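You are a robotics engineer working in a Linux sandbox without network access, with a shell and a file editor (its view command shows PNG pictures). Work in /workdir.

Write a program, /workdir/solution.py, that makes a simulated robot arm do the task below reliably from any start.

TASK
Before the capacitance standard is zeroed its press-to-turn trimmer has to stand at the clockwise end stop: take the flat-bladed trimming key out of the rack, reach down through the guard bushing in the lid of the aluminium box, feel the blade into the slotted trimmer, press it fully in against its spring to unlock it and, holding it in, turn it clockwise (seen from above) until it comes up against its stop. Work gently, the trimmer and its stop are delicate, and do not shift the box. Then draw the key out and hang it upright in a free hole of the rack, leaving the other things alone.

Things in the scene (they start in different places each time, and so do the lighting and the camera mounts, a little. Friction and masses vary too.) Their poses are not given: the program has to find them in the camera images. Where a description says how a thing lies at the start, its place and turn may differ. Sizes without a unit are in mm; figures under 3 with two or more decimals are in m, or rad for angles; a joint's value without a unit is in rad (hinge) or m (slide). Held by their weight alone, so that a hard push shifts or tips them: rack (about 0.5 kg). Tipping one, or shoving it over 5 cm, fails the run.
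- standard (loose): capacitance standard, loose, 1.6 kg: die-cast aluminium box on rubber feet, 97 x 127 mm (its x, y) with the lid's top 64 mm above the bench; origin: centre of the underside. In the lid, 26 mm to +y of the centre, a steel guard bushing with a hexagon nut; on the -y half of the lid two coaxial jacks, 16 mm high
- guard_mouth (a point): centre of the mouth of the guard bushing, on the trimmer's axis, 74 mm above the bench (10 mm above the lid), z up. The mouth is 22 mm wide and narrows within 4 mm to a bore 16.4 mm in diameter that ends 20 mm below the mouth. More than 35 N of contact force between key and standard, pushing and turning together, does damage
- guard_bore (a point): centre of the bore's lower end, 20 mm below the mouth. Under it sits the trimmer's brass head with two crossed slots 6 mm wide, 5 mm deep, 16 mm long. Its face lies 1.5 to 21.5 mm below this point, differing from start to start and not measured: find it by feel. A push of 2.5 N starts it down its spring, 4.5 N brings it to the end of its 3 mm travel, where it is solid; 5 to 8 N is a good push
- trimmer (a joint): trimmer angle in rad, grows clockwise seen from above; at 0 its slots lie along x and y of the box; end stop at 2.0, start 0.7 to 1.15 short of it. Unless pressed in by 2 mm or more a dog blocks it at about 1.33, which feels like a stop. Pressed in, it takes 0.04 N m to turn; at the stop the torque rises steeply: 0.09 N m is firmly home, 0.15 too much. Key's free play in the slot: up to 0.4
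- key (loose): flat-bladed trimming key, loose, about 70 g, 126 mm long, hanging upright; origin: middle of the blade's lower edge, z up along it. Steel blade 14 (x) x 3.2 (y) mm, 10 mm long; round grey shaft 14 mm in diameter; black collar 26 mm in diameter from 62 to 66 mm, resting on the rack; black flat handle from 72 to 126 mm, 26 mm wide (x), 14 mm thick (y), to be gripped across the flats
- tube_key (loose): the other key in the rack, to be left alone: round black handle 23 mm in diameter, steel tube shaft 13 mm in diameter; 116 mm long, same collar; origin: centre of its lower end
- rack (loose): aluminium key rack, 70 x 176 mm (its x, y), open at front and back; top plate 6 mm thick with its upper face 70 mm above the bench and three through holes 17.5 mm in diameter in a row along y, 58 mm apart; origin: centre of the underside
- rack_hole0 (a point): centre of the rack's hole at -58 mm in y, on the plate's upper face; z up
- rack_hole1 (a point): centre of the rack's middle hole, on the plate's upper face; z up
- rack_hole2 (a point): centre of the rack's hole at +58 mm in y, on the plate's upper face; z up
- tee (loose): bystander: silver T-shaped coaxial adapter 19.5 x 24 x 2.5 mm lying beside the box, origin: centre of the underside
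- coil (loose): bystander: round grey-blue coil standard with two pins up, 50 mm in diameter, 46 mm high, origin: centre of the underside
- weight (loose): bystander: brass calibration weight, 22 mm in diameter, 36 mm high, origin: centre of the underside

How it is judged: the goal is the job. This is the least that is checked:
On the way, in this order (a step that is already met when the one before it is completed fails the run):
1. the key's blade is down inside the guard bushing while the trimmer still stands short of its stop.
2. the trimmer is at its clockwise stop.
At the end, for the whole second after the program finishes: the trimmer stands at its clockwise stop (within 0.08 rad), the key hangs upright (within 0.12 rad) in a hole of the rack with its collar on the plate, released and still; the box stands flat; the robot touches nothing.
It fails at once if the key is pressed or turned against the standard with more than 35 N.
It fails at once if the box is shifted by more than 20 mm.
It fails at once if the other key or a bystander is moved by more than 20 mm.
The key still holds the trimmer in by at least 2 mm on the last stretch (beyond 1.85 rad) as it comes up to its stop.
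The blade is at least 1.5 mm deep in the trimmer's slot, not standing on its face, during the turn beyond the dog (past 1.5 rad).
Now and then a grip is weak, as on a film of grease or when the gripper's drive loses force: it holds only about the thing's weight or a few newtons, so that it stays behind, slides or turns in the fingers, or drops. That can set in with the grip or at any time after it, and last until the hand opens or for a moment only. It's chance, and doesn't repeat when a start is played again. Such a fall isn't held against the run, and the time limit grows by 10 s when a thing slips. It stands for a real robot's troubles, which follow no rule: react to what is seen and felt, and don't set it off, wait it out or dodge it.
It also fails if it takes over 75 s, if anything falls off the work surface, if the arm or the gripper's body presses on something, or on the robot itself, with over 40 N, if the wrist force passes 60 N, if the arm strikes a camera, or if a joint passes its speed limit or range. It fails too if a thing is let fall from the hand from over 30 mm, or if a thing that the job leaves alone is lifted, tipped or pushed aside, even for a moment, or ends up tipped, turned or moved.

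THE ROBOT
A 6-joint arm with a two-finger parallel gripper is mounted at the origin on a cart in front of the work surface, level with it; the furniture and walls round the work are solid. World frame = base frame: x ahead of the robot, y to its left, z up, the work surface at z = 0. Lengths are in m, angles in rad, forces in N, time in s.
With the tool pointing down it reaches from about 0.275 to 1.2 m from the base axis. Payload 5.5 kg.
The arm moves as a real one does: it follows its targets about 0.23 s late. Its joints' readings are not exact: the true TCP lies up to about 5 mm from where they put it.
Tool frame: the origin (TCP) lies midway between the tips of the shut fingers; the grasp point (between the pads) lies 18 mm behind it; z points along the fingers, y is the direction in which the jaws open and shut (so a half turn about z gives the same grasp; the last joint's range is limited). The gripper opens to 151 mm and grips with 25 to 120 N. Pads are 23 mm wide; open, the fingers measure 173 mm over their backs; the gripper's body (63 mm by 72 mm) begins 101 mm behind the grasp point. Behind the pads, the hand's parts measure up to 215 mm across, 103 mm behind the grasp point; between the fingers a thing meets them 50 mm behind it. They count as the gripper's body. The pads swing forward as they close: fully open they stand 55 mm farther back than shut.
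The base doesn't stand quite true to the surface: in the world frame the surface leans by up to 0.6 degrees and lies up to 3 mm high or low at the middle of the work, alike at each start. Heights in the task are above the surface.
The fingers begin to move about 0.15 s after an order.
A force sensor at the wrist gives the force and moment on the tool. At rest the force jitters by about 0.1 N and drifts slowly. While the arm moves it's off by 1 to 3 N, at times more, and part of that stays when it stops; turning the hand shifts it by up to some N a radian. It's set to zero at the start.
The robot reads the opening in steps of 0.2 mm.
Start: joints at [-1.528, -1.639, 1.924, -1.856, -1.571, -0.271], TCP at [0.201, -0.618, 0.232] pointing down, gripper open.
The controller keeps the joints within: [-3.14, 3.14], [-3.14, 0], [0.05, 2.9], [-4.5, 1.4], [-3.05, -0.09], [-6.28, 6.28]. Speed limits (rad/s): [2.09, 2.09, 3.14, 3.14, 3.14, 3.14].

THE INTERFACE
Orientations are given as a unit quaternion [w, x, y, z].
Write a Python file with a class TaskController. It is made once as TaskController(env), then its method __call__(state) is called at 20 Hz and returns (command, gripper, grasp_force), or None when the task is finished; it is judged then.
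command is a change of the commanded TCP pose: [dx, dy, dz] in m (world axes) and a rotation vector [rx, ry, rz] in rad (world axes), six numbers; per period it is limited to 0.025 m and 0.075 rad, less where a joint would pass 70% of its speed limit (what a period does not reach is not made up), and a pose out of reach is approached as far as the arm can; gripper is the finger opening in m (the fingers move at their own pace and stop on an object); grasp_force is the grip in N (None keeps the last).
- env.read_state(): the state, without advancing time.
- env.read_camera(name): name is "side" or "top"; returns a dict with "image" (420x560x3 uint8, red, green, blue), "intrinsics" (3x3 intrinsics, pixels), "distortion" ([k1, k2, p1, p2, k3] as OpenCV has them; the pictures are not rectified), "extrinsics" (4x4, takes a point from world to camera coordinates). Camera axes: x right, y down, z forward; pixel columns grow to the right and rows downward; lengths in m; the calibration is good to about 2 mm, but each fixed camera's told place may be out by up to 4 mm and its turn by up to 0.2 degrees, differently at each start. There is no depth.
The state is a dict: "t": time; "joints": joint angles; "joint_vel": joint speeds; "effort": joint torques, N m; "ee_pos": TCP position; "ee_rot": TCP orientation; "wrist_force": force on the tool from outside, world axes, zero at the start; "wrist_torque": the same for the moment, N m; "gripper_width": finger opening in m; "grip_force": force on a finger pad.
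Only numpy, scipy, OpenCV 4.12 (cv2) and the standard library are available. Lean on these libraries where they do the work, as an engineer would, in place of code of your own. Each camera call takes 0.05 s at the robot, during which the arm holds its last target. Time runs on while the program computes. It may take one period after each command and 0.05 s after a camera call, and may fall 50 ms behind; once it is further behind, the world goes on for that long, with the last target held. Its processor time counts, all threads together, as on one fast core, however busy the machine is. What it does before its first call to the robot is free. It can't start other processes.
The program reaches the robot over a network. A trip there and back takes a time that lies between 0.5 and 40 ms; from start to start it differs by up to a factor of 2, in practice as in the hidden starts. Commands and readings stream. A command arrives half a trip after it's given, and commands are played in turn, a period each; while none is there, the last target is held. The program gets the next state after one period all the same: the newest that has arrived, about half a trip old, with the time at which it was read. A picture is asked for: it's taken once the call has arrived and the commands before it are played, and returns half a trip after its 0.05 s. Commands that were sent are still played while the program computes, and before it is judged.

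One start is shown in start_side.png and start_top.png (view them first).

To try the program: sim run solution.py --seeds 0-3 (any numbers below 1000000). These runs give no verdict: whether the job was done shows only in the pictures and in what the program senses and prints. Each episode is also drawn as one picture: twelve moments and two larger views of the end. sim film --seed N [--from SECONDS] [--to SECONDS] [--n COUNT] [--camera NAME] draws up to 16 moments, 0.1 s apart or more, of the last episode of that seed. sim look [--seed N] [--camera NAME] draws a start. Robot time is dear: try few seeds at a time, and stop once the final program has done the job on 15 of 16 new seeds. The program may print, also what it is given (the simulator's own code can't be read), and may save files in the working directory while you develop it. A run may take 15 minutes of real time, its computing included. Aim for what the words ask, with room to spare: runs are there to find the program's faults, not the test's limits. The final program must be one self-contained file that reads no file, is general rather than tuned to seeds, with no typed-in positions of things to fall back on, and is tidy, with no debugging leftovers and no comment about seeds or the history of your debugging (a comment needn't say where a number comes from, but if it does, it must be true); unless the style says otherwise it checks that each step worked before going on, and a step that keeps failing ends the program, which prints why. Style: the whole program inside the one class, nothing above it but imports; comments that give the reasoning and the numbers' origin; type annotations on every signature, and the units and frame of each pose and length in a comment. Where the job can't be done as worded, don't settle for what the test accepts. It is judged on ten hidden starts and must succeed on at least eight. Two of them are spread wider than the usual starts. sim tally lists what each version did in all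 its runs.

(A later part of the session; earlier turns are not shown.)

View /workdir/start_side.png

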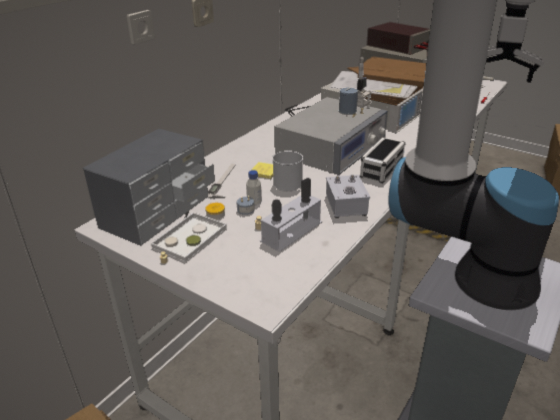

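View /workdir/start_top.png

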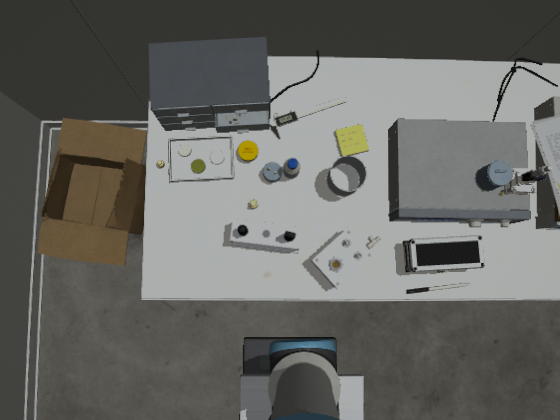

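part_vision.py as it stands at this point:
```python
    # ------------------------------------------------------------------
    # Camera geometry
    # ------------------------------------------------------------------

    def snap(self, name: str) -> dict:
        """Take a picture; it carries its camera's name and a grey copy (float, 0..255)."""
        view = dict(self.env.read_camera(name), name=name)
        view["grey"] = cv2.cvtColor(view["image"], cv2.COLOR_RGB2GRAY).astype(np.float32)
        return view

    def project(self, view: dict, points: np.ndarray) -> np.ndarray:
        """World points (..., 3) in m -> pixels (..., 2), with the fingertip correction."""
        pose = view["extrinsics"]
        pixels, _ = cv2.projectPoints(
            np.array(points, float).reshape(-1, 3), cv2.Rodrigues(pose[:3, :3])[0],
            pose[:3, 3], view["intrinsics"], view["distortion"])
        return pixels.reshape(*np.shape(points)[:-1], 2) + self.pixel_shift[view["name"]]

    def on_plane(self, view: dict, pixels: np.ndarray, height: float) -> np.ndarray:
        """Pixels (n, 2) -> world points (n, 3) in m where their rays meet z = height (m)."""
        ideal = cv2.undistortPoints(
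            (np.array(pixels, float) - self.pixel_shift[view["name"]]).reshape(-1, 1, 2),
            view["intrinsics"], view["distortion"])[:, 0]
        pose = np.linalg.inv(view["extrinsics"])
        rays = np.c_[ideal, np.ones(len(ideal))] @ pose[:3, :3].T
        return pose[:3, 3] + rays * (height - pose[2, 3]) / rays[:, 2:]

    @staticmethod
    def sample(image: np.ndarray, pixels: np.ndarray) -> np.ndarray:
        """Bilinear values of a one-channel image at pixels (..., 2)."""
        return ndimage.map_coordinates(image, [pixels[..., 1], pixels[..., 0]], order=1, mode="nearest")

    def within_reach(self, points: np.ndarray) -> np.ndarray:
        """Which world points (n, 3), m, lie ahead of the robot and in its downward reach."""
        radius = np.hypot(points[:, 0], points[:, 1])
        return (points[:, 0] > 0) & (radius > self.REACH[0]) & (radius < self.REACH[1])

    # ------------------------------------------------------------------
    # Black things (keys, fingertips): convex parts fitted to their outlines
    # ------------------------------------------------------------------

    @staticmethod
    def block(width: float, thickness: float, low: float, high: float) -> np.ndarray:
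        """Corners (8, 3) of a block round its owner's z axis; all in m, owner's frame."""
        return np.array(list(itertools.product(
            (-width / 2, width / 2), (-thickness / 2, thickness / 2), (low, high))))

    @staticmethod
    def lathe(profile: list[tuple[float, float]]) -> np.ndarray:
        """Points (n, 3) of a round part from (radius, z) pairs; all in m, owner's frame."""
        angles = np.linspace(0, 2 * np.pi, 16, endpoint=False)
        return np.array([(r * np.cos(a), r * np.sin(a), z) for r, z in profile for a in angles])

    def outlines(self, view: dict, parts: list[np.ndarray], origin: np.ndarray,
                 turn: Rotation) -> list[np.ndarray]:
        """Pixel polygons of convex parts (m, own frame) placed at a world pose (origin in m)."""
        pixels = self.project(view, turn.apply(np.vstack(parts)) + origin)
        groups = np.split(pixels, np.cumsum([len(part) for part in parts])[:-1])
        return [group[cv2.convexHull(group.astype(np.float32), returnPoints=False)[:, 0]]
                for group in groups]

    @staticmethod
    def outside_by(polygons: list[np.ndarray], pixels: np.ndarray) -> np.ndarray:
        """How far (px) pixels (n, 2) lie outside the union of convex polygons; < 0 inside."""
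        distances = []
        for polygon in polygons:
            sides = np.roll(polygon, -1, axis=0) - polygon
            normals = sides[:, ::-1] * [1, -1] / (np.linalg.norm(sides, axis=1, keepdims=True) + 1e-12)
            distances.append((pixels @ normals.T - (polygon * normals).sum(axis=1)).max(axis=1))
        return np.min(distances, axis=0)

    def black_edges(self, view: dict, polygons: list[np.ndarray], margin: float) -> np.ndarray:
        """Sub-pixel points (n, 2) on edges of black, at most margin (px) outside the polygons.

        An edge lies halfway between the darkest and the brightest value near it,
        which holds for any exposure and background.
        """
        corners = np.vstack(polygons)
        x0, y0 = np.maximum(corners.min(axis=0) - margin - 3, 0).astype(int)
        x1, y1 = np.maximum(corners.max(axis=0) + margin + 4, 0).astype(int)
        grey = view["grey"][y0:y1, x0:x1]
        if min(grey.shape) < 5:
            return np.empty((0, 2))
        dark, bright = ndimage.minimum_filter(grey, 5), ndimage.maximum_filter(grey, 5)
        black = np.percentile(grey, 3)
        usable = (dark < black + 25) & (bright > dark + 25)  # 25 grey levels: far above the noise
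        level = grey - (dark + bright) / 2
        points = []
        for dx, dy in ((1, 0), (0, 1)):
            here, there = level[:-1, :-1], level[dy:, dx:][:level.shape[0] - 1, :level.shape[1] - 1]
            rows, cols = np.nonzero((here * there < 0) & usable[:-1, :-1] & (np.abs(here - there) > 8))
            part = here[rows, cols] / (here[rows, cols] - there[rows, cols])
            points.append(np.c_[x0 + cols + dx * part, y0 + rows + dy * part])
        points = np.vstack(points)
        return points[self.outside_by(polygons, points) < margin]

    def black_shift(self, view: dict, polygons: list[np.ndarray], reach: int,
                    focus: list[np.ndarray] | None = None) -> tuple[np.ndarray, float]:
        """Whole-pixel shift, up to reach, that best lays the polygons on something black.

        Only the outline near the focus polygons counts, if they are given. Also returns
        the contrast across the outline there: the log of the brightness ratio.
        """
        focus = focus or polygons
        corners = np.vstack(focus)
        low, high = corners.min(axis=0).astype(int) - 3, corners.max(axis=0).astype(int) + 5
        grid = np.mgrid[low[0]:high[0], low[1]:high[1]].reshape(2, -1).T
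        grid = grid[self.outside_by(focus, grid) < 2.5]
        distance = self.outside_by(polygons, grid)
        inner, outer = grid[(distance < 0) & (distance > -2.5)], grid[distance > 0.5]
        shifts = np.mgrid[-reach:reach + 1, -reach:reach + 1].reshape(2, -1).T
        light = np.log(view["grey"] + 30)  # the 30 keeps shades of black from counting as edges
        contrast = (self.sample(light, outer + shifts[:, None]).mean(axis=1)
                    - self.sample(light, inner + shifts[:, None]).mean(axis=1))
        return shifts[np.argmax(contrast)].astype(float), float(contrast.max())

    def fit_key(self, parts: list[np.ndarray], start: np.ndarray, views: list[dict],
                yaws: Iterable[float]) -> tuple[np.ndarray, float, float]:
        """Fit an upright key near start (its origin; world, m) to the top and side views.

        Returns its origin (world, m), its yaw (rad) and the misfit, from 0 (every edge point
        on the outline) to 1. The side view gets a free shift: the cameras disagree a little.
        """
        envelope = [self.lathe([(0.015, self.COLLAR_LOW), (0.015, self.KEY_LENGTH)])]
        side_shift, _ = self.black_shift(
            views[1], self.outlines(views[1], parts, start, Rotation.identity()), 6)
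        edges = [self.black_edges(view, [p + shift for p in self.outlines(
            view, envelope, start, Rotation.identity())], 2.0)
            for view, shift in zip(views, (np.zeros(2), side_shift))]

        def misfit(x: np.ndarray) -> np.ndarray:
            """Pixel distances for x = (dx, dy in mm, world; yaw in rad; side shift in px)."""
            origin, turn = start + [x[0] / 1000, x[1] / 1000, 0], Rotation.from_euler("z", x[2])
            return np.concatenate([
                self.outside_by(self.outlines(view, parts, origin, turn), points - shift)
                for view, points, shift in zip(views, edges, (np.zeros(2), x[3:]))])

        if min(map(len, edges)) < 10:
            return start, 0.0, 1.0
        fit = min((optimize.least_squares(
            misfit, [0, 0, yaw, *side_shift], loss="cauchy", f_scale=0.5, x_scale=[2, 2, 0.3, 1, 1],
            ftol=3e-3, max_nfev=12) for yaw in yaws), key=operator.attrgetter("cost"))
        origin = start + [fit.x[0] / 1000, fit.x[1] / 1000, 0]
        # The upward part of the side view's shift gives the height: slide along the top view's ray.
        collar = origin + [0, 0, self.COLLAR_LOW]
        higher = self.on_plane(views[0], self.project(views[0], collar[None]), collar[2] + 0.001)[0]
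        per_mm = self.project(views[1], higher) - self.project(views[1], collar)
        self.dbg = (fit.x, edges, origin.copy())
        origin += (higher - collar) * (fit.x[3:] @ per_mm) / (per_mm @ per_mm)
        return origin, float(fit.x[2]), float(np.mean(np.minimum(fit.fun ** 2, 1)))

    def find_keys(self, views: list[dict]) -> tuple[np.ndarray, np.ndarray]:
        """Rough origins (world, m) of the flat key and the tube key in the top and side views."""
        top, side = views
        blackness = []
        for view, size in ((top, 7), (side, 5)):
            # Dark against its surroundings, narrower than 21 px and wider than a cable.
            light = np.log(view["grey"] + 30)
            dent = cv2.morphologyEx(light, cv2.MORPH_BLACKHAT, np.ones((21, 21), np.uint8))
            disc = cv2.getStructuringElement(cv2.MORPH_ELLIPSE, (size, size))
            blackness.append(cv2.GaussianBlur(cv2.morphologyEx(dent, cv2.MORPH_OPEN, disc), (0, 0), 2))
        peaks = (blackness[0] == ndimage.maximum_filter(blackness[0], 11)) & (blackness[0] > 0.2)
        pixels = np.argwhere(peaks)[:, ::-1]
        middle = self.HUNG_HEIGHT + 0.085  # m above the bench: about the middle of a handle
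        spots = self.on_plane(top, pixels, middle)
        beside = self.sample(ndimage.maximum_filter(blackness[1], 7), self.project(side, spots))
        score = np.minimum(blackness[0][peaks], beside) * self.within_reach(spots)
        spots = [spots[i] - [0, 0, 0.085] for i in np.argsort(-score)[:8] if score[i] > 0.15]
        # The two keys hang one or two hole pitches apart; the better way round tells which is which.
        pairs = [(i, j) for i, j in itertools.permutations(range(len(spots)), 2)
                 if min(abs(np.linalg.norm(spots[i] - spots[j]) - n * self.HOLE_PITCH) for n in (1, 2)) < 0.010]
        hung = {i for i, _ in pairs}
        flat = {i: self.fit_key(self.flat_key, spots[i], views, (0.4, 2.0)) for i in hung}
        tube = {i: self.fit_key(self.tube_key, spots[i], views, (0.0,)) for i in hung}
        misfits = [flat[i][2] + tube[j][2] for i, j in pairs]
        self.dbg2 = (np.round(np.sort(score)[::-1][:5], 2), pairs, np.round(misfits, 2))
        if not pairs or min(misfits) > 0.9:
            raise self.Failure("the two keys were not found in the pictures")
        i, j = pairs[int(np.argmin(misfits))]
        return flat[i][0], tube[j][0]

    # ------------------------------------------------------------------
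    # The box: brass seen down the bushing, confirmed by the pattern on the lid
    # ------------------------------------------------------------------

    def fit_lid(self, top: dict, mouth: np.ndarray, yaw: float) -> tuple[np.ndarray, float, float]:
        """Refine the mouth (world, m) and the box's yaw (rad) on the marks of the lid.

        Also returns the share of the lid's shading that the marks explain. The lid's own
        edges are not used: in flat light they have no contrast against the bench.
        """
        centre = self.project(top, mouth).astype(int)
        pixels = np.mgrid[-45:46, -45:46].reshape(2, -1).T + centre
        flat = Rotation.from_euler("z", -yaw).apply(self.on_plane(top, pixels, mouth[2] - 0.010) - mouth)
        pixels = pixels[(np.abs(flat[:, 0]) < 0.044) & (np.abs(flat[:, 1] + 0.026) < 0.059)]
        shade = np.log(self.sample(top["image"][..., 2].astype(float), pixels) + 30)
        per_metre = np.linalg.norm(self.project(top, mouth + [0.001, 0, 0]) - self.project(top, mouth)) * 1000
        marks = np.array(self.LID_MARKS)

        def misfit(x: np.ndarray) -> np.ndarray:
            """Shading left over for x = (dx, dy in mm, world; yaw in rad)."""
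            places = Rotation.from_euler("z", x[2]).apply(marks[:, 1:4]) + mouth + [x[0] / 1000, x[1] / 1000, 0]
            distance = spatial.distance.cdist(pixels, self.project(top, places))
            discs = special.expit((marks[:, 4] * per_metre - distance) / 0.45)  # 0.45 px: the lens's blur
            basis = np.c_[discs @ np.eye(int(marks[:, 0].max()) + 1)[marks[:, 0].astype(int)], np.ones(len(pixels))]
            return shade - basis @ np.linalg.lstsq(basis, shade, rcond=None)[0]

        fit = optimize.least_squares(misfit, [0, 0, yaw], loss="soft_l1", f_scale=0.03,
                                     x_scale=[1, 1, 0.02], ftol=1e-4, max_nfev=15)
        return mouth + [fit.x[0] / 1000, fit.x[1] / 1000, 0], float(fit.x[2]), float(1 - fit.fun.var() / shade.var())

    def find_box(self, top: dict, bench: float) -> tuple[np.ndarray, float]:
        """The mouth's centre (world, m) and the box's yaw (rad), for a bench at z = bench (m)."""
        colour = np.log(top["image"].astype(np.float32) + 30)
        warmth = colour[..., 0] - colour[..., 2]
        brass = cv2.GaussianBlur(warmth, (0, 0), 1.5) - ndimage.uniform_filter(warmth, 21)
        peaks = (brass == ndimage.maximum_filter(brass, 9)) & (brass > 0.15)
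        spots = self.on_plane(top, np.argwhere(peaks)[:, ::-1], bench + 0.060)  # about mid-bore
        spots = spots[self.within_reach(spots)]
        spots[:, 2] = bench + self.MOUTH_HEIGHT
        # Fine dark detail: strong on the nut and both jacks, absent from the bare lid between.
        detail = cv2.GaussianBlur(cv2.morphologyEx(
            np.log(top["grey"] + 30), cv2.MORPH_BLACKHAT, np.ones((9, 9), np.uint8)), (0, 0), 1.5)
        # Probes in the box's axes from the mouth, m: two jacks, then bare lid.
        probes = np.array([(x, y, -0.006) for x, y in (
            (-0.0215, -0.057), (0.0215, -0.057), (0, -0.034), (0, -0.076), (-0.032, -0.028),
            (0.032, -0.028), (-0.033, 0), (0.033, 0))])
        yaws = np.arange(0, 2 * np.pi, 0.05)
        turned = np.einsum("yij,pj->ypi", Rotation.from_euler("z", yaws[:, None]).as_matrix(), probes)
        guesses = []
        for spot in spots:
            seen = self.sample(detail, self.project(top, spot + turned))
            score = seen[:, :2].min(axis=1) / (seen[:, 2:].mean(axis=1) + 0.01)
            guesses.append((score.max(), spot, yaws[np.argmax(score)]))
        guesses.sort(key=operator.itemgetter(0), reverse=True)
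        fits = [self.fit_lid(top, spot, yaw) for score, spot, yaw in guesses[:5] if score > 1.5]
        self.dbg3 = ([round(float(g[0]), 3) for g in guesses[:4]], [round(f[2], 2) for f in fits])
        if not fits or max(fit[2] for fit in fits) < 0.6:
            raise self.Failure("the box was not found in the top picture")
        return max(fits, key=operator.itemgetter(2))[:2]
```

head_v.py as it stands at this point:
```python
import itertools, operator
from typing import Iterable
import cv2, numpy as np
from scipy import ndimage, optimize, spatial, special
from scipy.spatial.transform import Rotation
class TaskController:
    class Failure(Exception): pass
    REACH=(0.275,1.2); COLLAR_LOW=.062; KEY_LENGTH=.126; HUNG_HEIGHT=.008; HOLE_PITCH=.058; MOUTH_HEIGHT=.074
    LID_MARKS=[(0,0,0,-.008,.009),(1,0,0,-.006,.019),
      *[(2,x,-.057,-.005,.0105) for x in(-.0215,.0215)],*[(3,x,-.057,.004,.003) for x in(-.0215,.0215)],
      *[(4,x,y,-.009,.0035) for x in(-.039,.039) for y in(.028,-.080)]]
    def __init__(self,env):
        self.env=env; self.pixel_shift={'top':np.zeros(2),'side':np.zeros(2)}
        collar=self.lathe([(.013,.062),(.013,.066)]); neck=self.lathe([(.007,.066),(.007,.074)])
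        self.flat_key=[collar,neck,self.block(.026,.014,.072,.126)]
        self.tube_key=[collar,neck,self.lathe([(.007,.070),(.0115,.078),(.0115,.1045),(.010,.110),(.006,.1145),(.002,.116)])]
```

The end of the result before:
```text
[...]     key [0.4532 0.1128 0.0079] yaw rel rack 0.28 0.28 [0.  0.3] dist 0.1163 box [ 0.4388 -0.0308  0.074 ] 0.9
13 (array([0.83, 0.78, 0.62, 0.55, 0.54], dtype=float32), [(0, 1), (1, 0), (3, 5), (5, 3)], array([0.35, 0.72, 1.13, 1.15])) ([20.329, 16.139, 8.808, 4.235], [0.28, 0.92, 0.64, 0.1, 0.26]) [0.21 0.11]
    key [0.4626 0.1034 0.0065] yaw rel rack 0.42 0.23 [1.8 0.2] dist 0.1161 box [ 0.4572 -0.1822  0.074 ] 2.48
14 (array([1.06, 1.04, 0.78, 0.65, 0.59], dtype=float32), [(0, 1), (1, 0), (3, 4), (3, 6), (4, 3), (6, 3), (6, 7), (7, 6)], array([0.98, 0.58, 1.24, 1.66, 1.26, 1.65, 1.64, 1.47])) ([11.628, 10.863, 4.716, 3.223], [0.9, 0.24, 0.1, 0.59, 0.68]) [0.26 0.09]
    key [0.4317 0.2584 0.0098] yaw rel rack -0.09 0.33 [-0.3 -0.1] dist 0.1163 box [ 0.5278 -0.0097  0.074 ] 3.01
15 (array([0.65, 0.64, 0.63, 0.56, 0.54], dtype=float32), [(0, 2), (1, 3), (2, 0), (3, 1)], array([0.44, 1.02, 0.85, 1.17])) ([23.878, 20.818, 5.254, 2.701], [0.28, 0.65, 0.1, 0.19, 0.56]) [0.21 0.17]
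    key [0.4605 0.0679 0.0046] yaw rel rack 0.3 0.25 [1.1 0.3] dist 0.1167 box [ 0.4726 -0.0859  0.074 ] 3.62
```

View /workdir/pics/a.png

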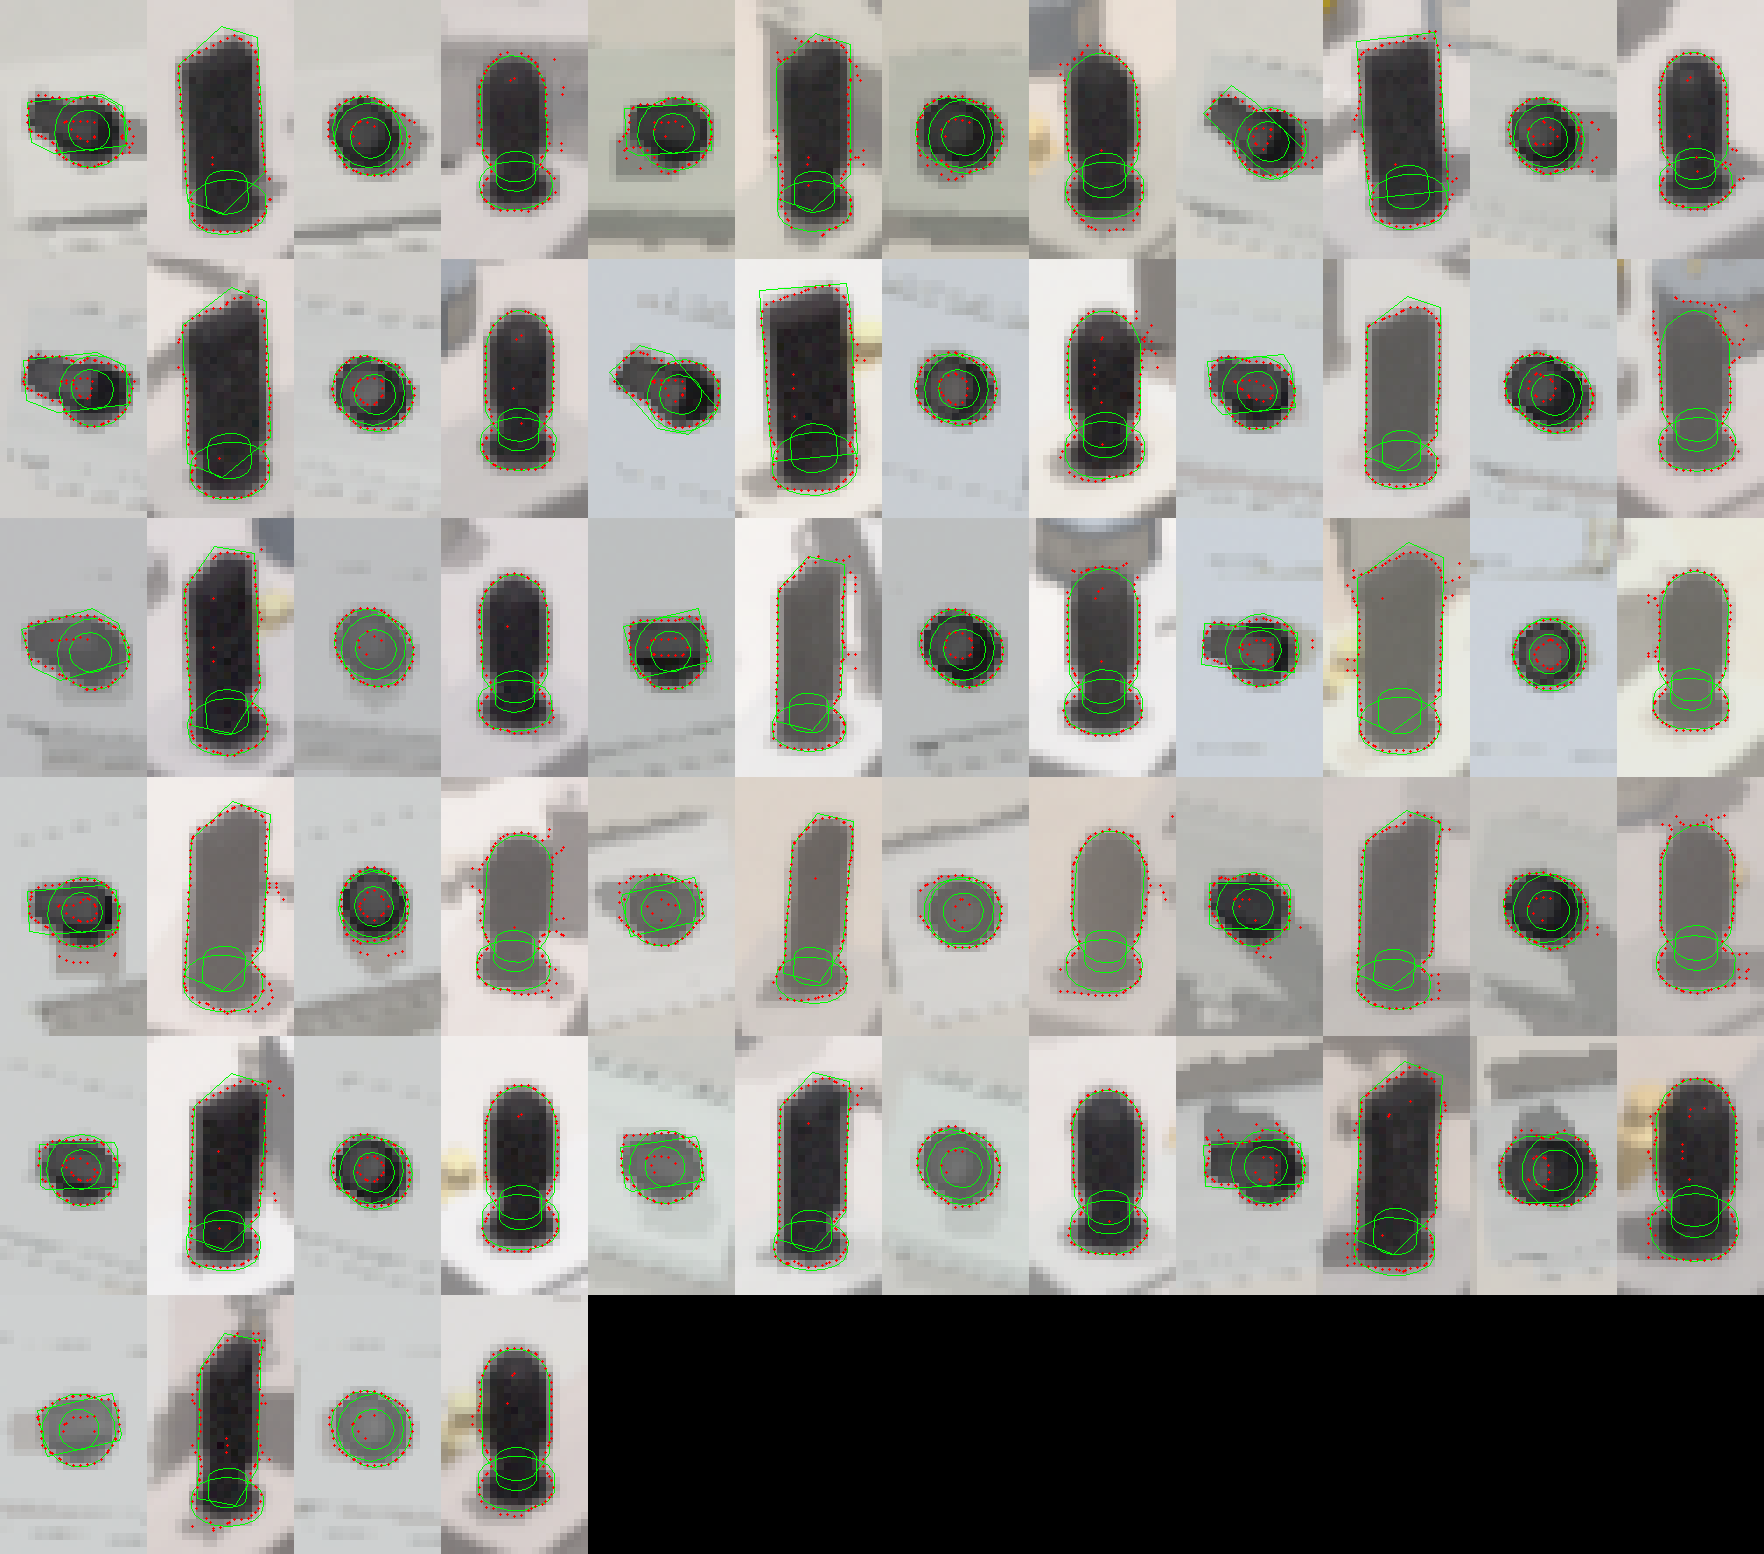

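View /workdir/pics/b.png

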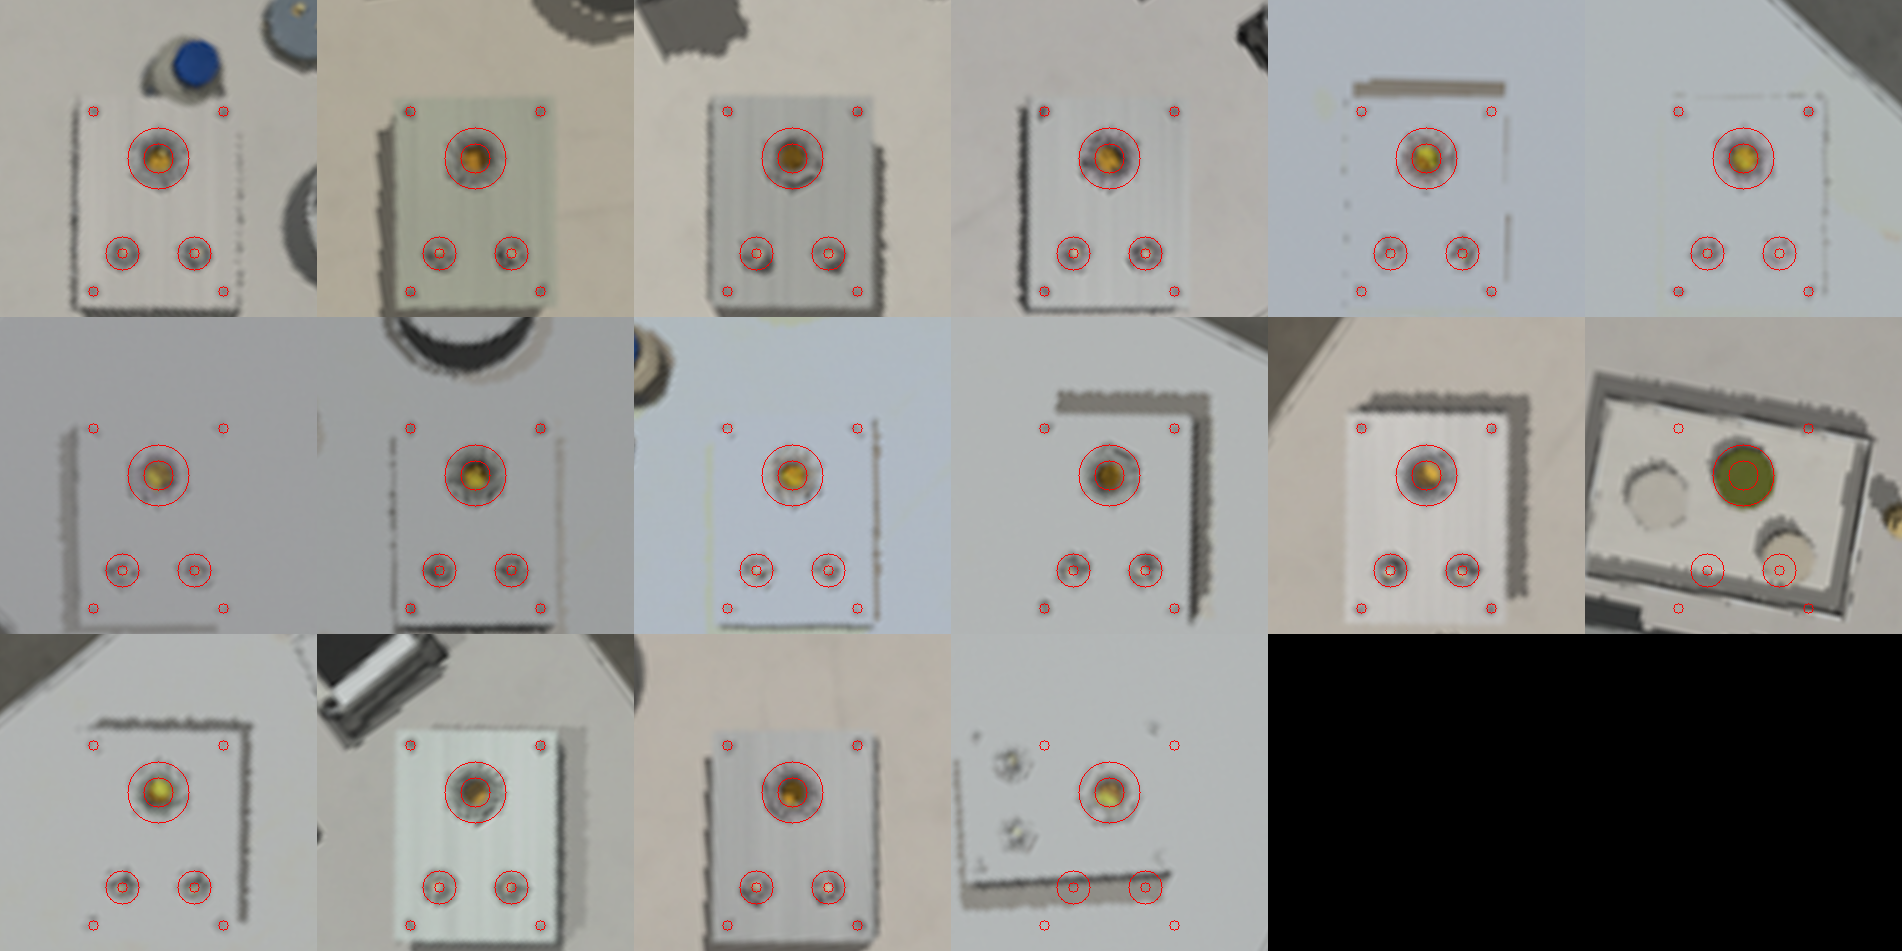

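```bash
cd /workdir; python3 - <<'E'
s=open('part_vision.py').read()
a=s.index("    def fit_lid(")
s=s[:a]+'''    def fit_lid(self, top: dict, detail: np.ndarray, mouth: np.ndarray,
                yaw: float) -> tuple[np.ndarray, float]:
        """Refine the mouth (world, m) and the box's yaw (rad) on the marks of the lid.

        The lid's own edges are not used: in flat light they don't show against the bench.
        """
        pixels = np.mgrid[-45:46, -45:46].reshape(2, -1).T + self.project(top, mouth).astype(int)
        lid = mouth[2] - 0.010  # m, world: the lid lies 10 mm below the mouth
        flat = Rotation.from_euler("z", -yaw).apply(self.on_plane(top, pixels, lid) - mouth)
        pixels = pixels[(np.abs(flat[:, 0]) < self.LID_HALF[0])
                        & (np.abs(flat[:, 1] + self.MOUTH_OFFSET) < self.LID_HALF[1])]
        shade = self.sample(detail, pixels)
        per_metre = np.linalg.norm(self.project(top, mouth + [0.001, 0, 0]) - self.project(top, mouth)) * 1000
        marks = np.array(self.LID_MARKS)
        kinds = np.eye(int(marks[:, 0].max()) + 1)[marks[:, 0].astype(int)]

        def misfit(x: np.ndarray) -> np.ndarray:
            """Shading left over for x = (dx, dy in mm, world; yaw in rad); each kind has its own shade."""
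            places = Rotation.from_euler("z", x[2]).apply(marks[:, 1:4]) + mouth + [x[0] / 1000, x[1] / 1000, 0]
            distance = spatial.distance.cdist(pixels, self.project(top, places))
            discs = special.expit((marks[:, 4] * per_metre - distance) / 0.45)  # 0.45 px: picture blur
            basis = np.c_[discs @ kinds, np.ones(len(pixels))]
            return shade - basis @ np.linalg.lstsq(basis, shade, rcond=None)[0]

        fit = optimize.least_squares(misfit, [0, 0, yaw], loss="soft_l1", f_scale=0.03,
                                     x_scale=[1, 1, 0.02], ftol=1e-4, max_nfev=15)
        return mouth + [fit.x[0] / 1000, fit.x[1] / 1000, 0], float(fit.x[2])

    def find_box(self, top: dict, bench: float) -> tuple[np.ndarray, float]:
        """The mouth's centre (world, m) and the box's yaw (rad), for a bench at z = bench (m)."""
        colour = np.log(top["image"].astype(np.float32) + 30)
        warmth = colour[..., 0] - colour[..., 2]
        brass = cv2.GaussianBlur(warmth, (0, 0), 1.5) - ndimage.uniform_filter(warmth, 21)
        peaks = (brass == ndimage.maximum_filter(brass, 9)) & (brass > 0.15)
        spots = self.on_plane(top, np.argwhere(peaks)[:, ::-1], bench + 0.062)  # about mid-bore
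        spots = spots[self.within_reach(spots)]
        spots[:, 2] = bench + self.MOUTH_HEIGHT
        # Dark marks narrower than 19 px (the nut is 15), so that broad shadows drop out.
        detail = cv2.morphologyEx(colour[..., 2], cv2.MORPH_BLACKHAT, np.ones((19, 19), np.uint8))
        soft = cv2.GaussianBlur(detail, (0, 0), 1.0)
        # The lid as a 3 mm grid (box axes, from the mouth, m) and which of its points are marked.
        half_x, half_y = self.LID_HALF
        grid = np.mgrid[-half_x:half_x:30j, -half_y:half_y:40j].reshape(2, -1).T - [0, self.MOUTH_OFFSET]
        marks = np.array(self.LID_MARKS)
        pattern = special.expit((marks[:, 4] - spatial.distance.cdist(grid, marks[:, 1:3])) / 0.0015).sum(axis=1)
        outer = np.linalg.norm(grid, axis=1) > 0.025  # the jacks and screws, without the nut
        yaws = np.arange(0, 2 * np.pi, 0.06)
        turned = np.einsum("yij,pj->ypi", Rotation.from_euler("z", yaws[:, None]).as_matrix()[:, :2, :2], grid)
        guesses = []
        for spot in spots:
            # The camera looks nearly square at the lid, so an affine map is good enough here.
            frame = self.project(top, spot + [[0, 0, -0.006], [0.05, 0, -0.006], [0, 0.05, -0.006]])
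            seen = self.sample(soft, frame[0] + turned @ (frame[1:] - frame[0]) / 0.05)
            # Both correlations must be high: any round thing passes the first, clutter the second.
            score = np.minimum(*(1 - spatial.distance.cdist(seen[:, part], pattern[None, part], "correlation")[:, 0]
                                 for part in (slice(None), outer)))
            guesses.append((np.nan_to_num(score).max(), spot, yaws[np.argmax(np.nan_to_num(score))]))
        self.dbg3 = np.round(sorted([g[0] for g in guesses])[::-1][:3], 2), len(guesses)
        score, spot, yaw = max(guesses, key=operator.itemgetter(0), default=(0, None, None))
        if score < 0.4:
            raise self.Failure("the box was not found in the top picture")
        return self.fit_lid(top, detail, spot, yaw)
'''
s=s.replace('''        black = np.percentile(grey, 3)
        usable = (dark < black + 25) & (bright > dark + 25)  # 25 grey levels: far above the noise
''','''        black, light = np.percentile(grey, [2, 70])
        # Shadows' edges lack the black side, and highlights on the black lack the light one.
        usable = (dark < black + 0.22 * (light - black)) & (bright > black + 0.4 * (light - black))
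''')
s=s.replace('''    @staticmethod
    def block(width: float, thickness: float, low: float, high: float) -> np.ndarray:
        """Corners (8, 3) of a block round its owner's z axis; all in m, owner's frame."""
        return np.array(list(itertools.product(
            (-width / 2, width / 2), (-thickness / 2, thickness / 2), (low, high))))
''','''    @staticmethod
    def block(width: float, thickness: float, low: float, high: float, bevel: float) -> np.ndarray:
        """Corners (24, 3) of a bevelled block round its owner's z axis; all in m, owner's frame."""
        halves = np.array([width, thickness, high - low]) / 2 - bevel * (1 - np.eye(3))
        signs = np.array(list(itertools.product((-1, 1), repeat=3)))
        return (signs[:, None] * halves).reshape(-1, 3) + [0, 0, (low + high) / 2]
''')
open('part_vision.py','w').write(s)
s=open('head_v.py').read()
s=s.replace(".072,.126)",".072,.126,.002)").replace("    LID_MARKS","    LID_HALF=(.044,.059); MOUTH_OFFSET=.026\n    LID_MARKS")
open('head_v.py','w').write(s)
E
cat head_v.py part_vision.py > vis.py; python3 t1.py
```

View /workdir/pics/b.png

```text
0 (array([1.22, 1.2 , 0.77, 0.49, 0.43], dtype=float32), [(0, 1), (1, 0), (3, 5), (5, 3)], array([0.4 , 0.85, 1.51, 2.  ])) (array([0.92, 0.38, 0.37]), 21) [0.14 0.11]
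    key [ 0.5199  0.2757 -0.001 ] yaw rel rack -0.28 0.16 [ 1.4 -0. ] dist 0.1171 box [0.6328 0.0207 0.074 ] 5.21
1 (array([1.18, 1.17, 0.78, 0.72, 0.69], dtype=float32), [(0, 1), (1, 0), (3, 5), (4, 5), (5, 3), (5, 4), (6, 7), (7, 6)], array([0.83, 0.54, 1.01, 1.27, 1.14, 1.2 , 1.07, 1.66])) (array([0.89, 0.44, 0.37]), 21) [0.37 0.11]
    key [0.4828 0.1611 0.0121] yaw rel rack -0.03 0.24 [0.4 0.1] dist 0.1156 box [0.5366 0.0112 0.074 ] 4.54
2 (array([1.03, 1.03, 0.97, 0.93, 0.92], dtype=float32), [(0, 1), (1, 0), (5, 6), (6, 5)], array([0.98, 0.43, 1.18, 1.08])) (array([0.85, 0.4 , 0.36]), 21) [0.2  0.11]
    key [0.5568 0.2833 0.0027] yaw rel rack -0.25 0.24 [-0.9  0. ] dist 0.1164 box [0.5208 0.0194 0.074 ] 5.75
3 (array([0.89, 0.85, 0.8 , 0.79, 0.77], dtype=float32), [(0, 1), (1, 0), (2, 5), (3, 4), (4, 3), (5, 2)], array([0.28, 0.88, 1.1 , 2.  , 2.  , 1.16])) (array([0.92, 0.37, 0.36]), 20) [0.24 0.12]
    key [0.537  0.3311 0.0083] yaw rel rack 0.02 0.15 [-1.  -0.2] dist 0.1156 box [ 0.4777 -0.1512  0.074 ] 4.1
4 (array([0.98, 0.92, 0.76, 0.76, 0.74], dtype=float32), [(0, 1), (1, 0), (3, 6), (4, 6), (6, 3), (6, 4)], array([0.46, 0.91, 1.26, 1.19, 1.19, 1.26])) (array([0.89, 0.41, 0.35]), 23) [0.25 0.11]
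    key [0.4678 0.3481 0.008 ] yaw rel rack -0.26 0.22 [0.1 0.1] dist 0.1151 box [0.4693 0.0591 0.074 ] 0.01
5 (array([1.05, 1.04, 0.7 , 0.68, 0.51], dtype=float32), [(0, 1), (1, 0)], array([0.42, 0.79])) (array([0.86, 0.41, 0.32]), 20) [0.1  0.09]
    key [0.5304 0.1582 0.0057] yaw rel rack 0.02 0.13 [-1.1 -0.2] dist 0.1158 box [ 0.4264 -0.0101  0.074 ] 2.29
6 (array([0.82, 0.72, 0.53, 0.5 , 0.42], dtype=float32), [(0, 1), (1, 0)], array([0.21, 0.75])) (array([0.87, 0.4 , 0.39]), 17) [0.15 0.08]
    key [0.5252 0.3065 0.0067] yaw rel rack 0.29 0.09 [-0.8 -0.1] dist 0.1157 box [0.4754 0.0216 0.074 ] 5.49
7 (array([1.01, 0.99, 0.73, 0.71, 0.65], dtype=float32), [(0, 1), (1, 0)], array([0.62, 0.66])) (array([0.94, 0.44, 0.41]), 21) [0.1  0.09]
    key [0.5403 0.1317 0.007 ] yaw rel rack -0.09 0.15 [-0.1  0.2] dist 0.1161 box [ 0.5728 -0.0322  0.074 ] 3.95
8 (array([0.94, 0.9 , 0.8 , 0.79, 0.78], dtype=float32), [(0, 1), (1, 0), (2, 5), (2, 7), (3, 4), (4, 3), (5, 2), (7, 2)], array([0.35, 0.87, 1.29, 1.28, 1.58, 1.54, 1.06, 1.25])) (array([0.87, 0.43, 0.38]), 29) [0.3  0.12]
    key [0.4282 0.2454 0.0142] yaw rel rack -0.25 0.18 [0.8 0.2] dist 0.1156 box [0.5604 0.0148 0.074 ] 3.87
9 (array([1.03, 1.  , 0.71, 0.59, 0.58], dtype=float32), [(0, 1), (1, 0), (3, 5), (5, 3)], array([0.91, 0.55, 1.2 , 1.27])) (array([0.88, 0.41, 0.32]), 20) [0.19 0.1 ]
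    key [ 0.4284  0.2172 -0.0005] yaw rel rack -0.33 0.22 [0.9 0. ] dist 0.1166 box [ 0.4566 -0.0934  0.074 ] 2.05
10 (array([0.94, 0.86, 0.77, 0.7 , 0.62], dtype=float32), [(0, 5), (1, 3), (3, 1), (5, 0)], array([1.18, 0.34, 0.63, 1.23])) (array([0.93, 0.34, 0.34]), 16) [0.19 0.08]
    key [0.4519 0.0623 0.0036] yaw rel rack -0.08 0.13 [-0.4 -0.1] dist 0.1165 box [ 0.4393 -0.1095  0.074 ] 0.58
11 (array([0.84, 0.73, 0.57, 0.47, 0.47], dtype=float32), [(0, 1), (1, 0)], array([0.39, 0.78])) (array([0.71, 0.46, 0.42]), 20) [0.1 0.1]
    key [0.4353 0.1215 0.0125] yaw rel rack -0.0 0.16 [-5.  -0.5] dist 0.116 box [ 0.5213 -0.1254  0.074 ] 4.71
12 (array([1.01, 0.99, 0.75, 0.66, 0.57], dtype=float32), [(0, 1), (1, 0)], array([0.34, 0.72])) (array([0.9 , 0.38, 0.36]), 21) [0.15 0.1 ]
    key [0.4528 0.1129 0.0087] yaw rel rack 0.09 0.2 [-0.1 -0. ] dist 0.116 box [ 0.4389 -0.0308  0.074 ] 0.9
13 (array([0.83, 0.78, 0.62, 0.55, 0.54], dtype=float32), [(0, 1), (1, 0), (3, 5), (5, 3)], array([0.23, 0.66, 1.49, 2.  ])) (array([0.95, 0.39, 0.36]), 17) [0.11 0.08]
    key [0.4626 0.1035 0.0071] yaw rel rack 0.28 0.12 [1.8 0.1] dist 0.116 box [ 0.4571 -0.1822  0.074 ] 2.48
14 (array([1.06, 1.04, 0.78, 0.65, 0.59], dtype=float32), [(0, 1), (1, 0), (3, 4), (3, 6), (4, 3), (6, 3), (6, 7), (7, 6)], array([0.91, 0.39, 1.26, 1.62, 1.18, 1.61, 1.68, 1.54])) (array([0.87, 0.39, 0.33]), 21) [0.25 0.11]
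    key [0.4312 0.2584 0.0105] yaw rel rack -0.3 0.2 [-0.5 -0. ] dist 0.1162 box [ 0.5278 -0.0097  0.074 ] 3.01
15 (array([0.65, 0.64, 0.63, 0.56, 0.54], dtype=float32), [(0, 2), (1, 3), (2, 0), (3, 1)], array([0.4 , 1.  , 0.78, 1.13])) (array([0.9 , 0.39, 0.36]), 17) [0.21 0.1 ]
    key [0.4604 0.068  0.0059] yaw rel rack 0.2 0.25 [1.1 0. ] dist 0.1167 box [ 0.4725 -0.0859  0.074 ] 2.14
```

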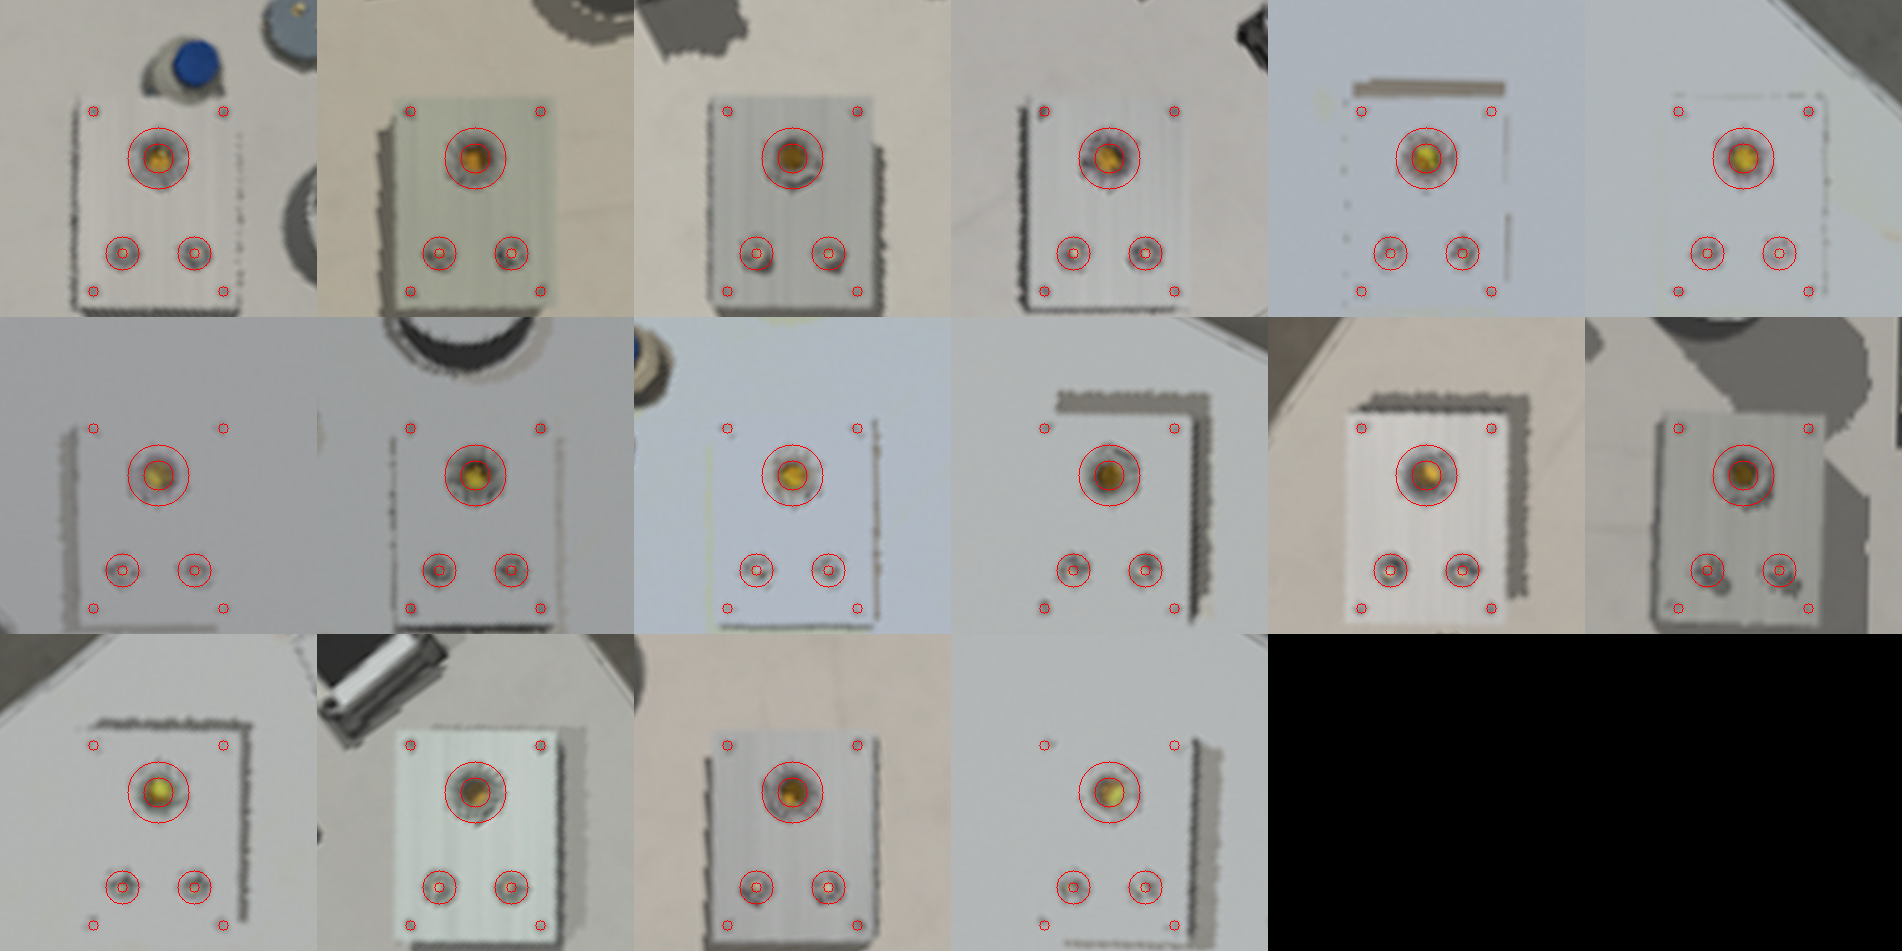

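View /workdir/pics/a.png

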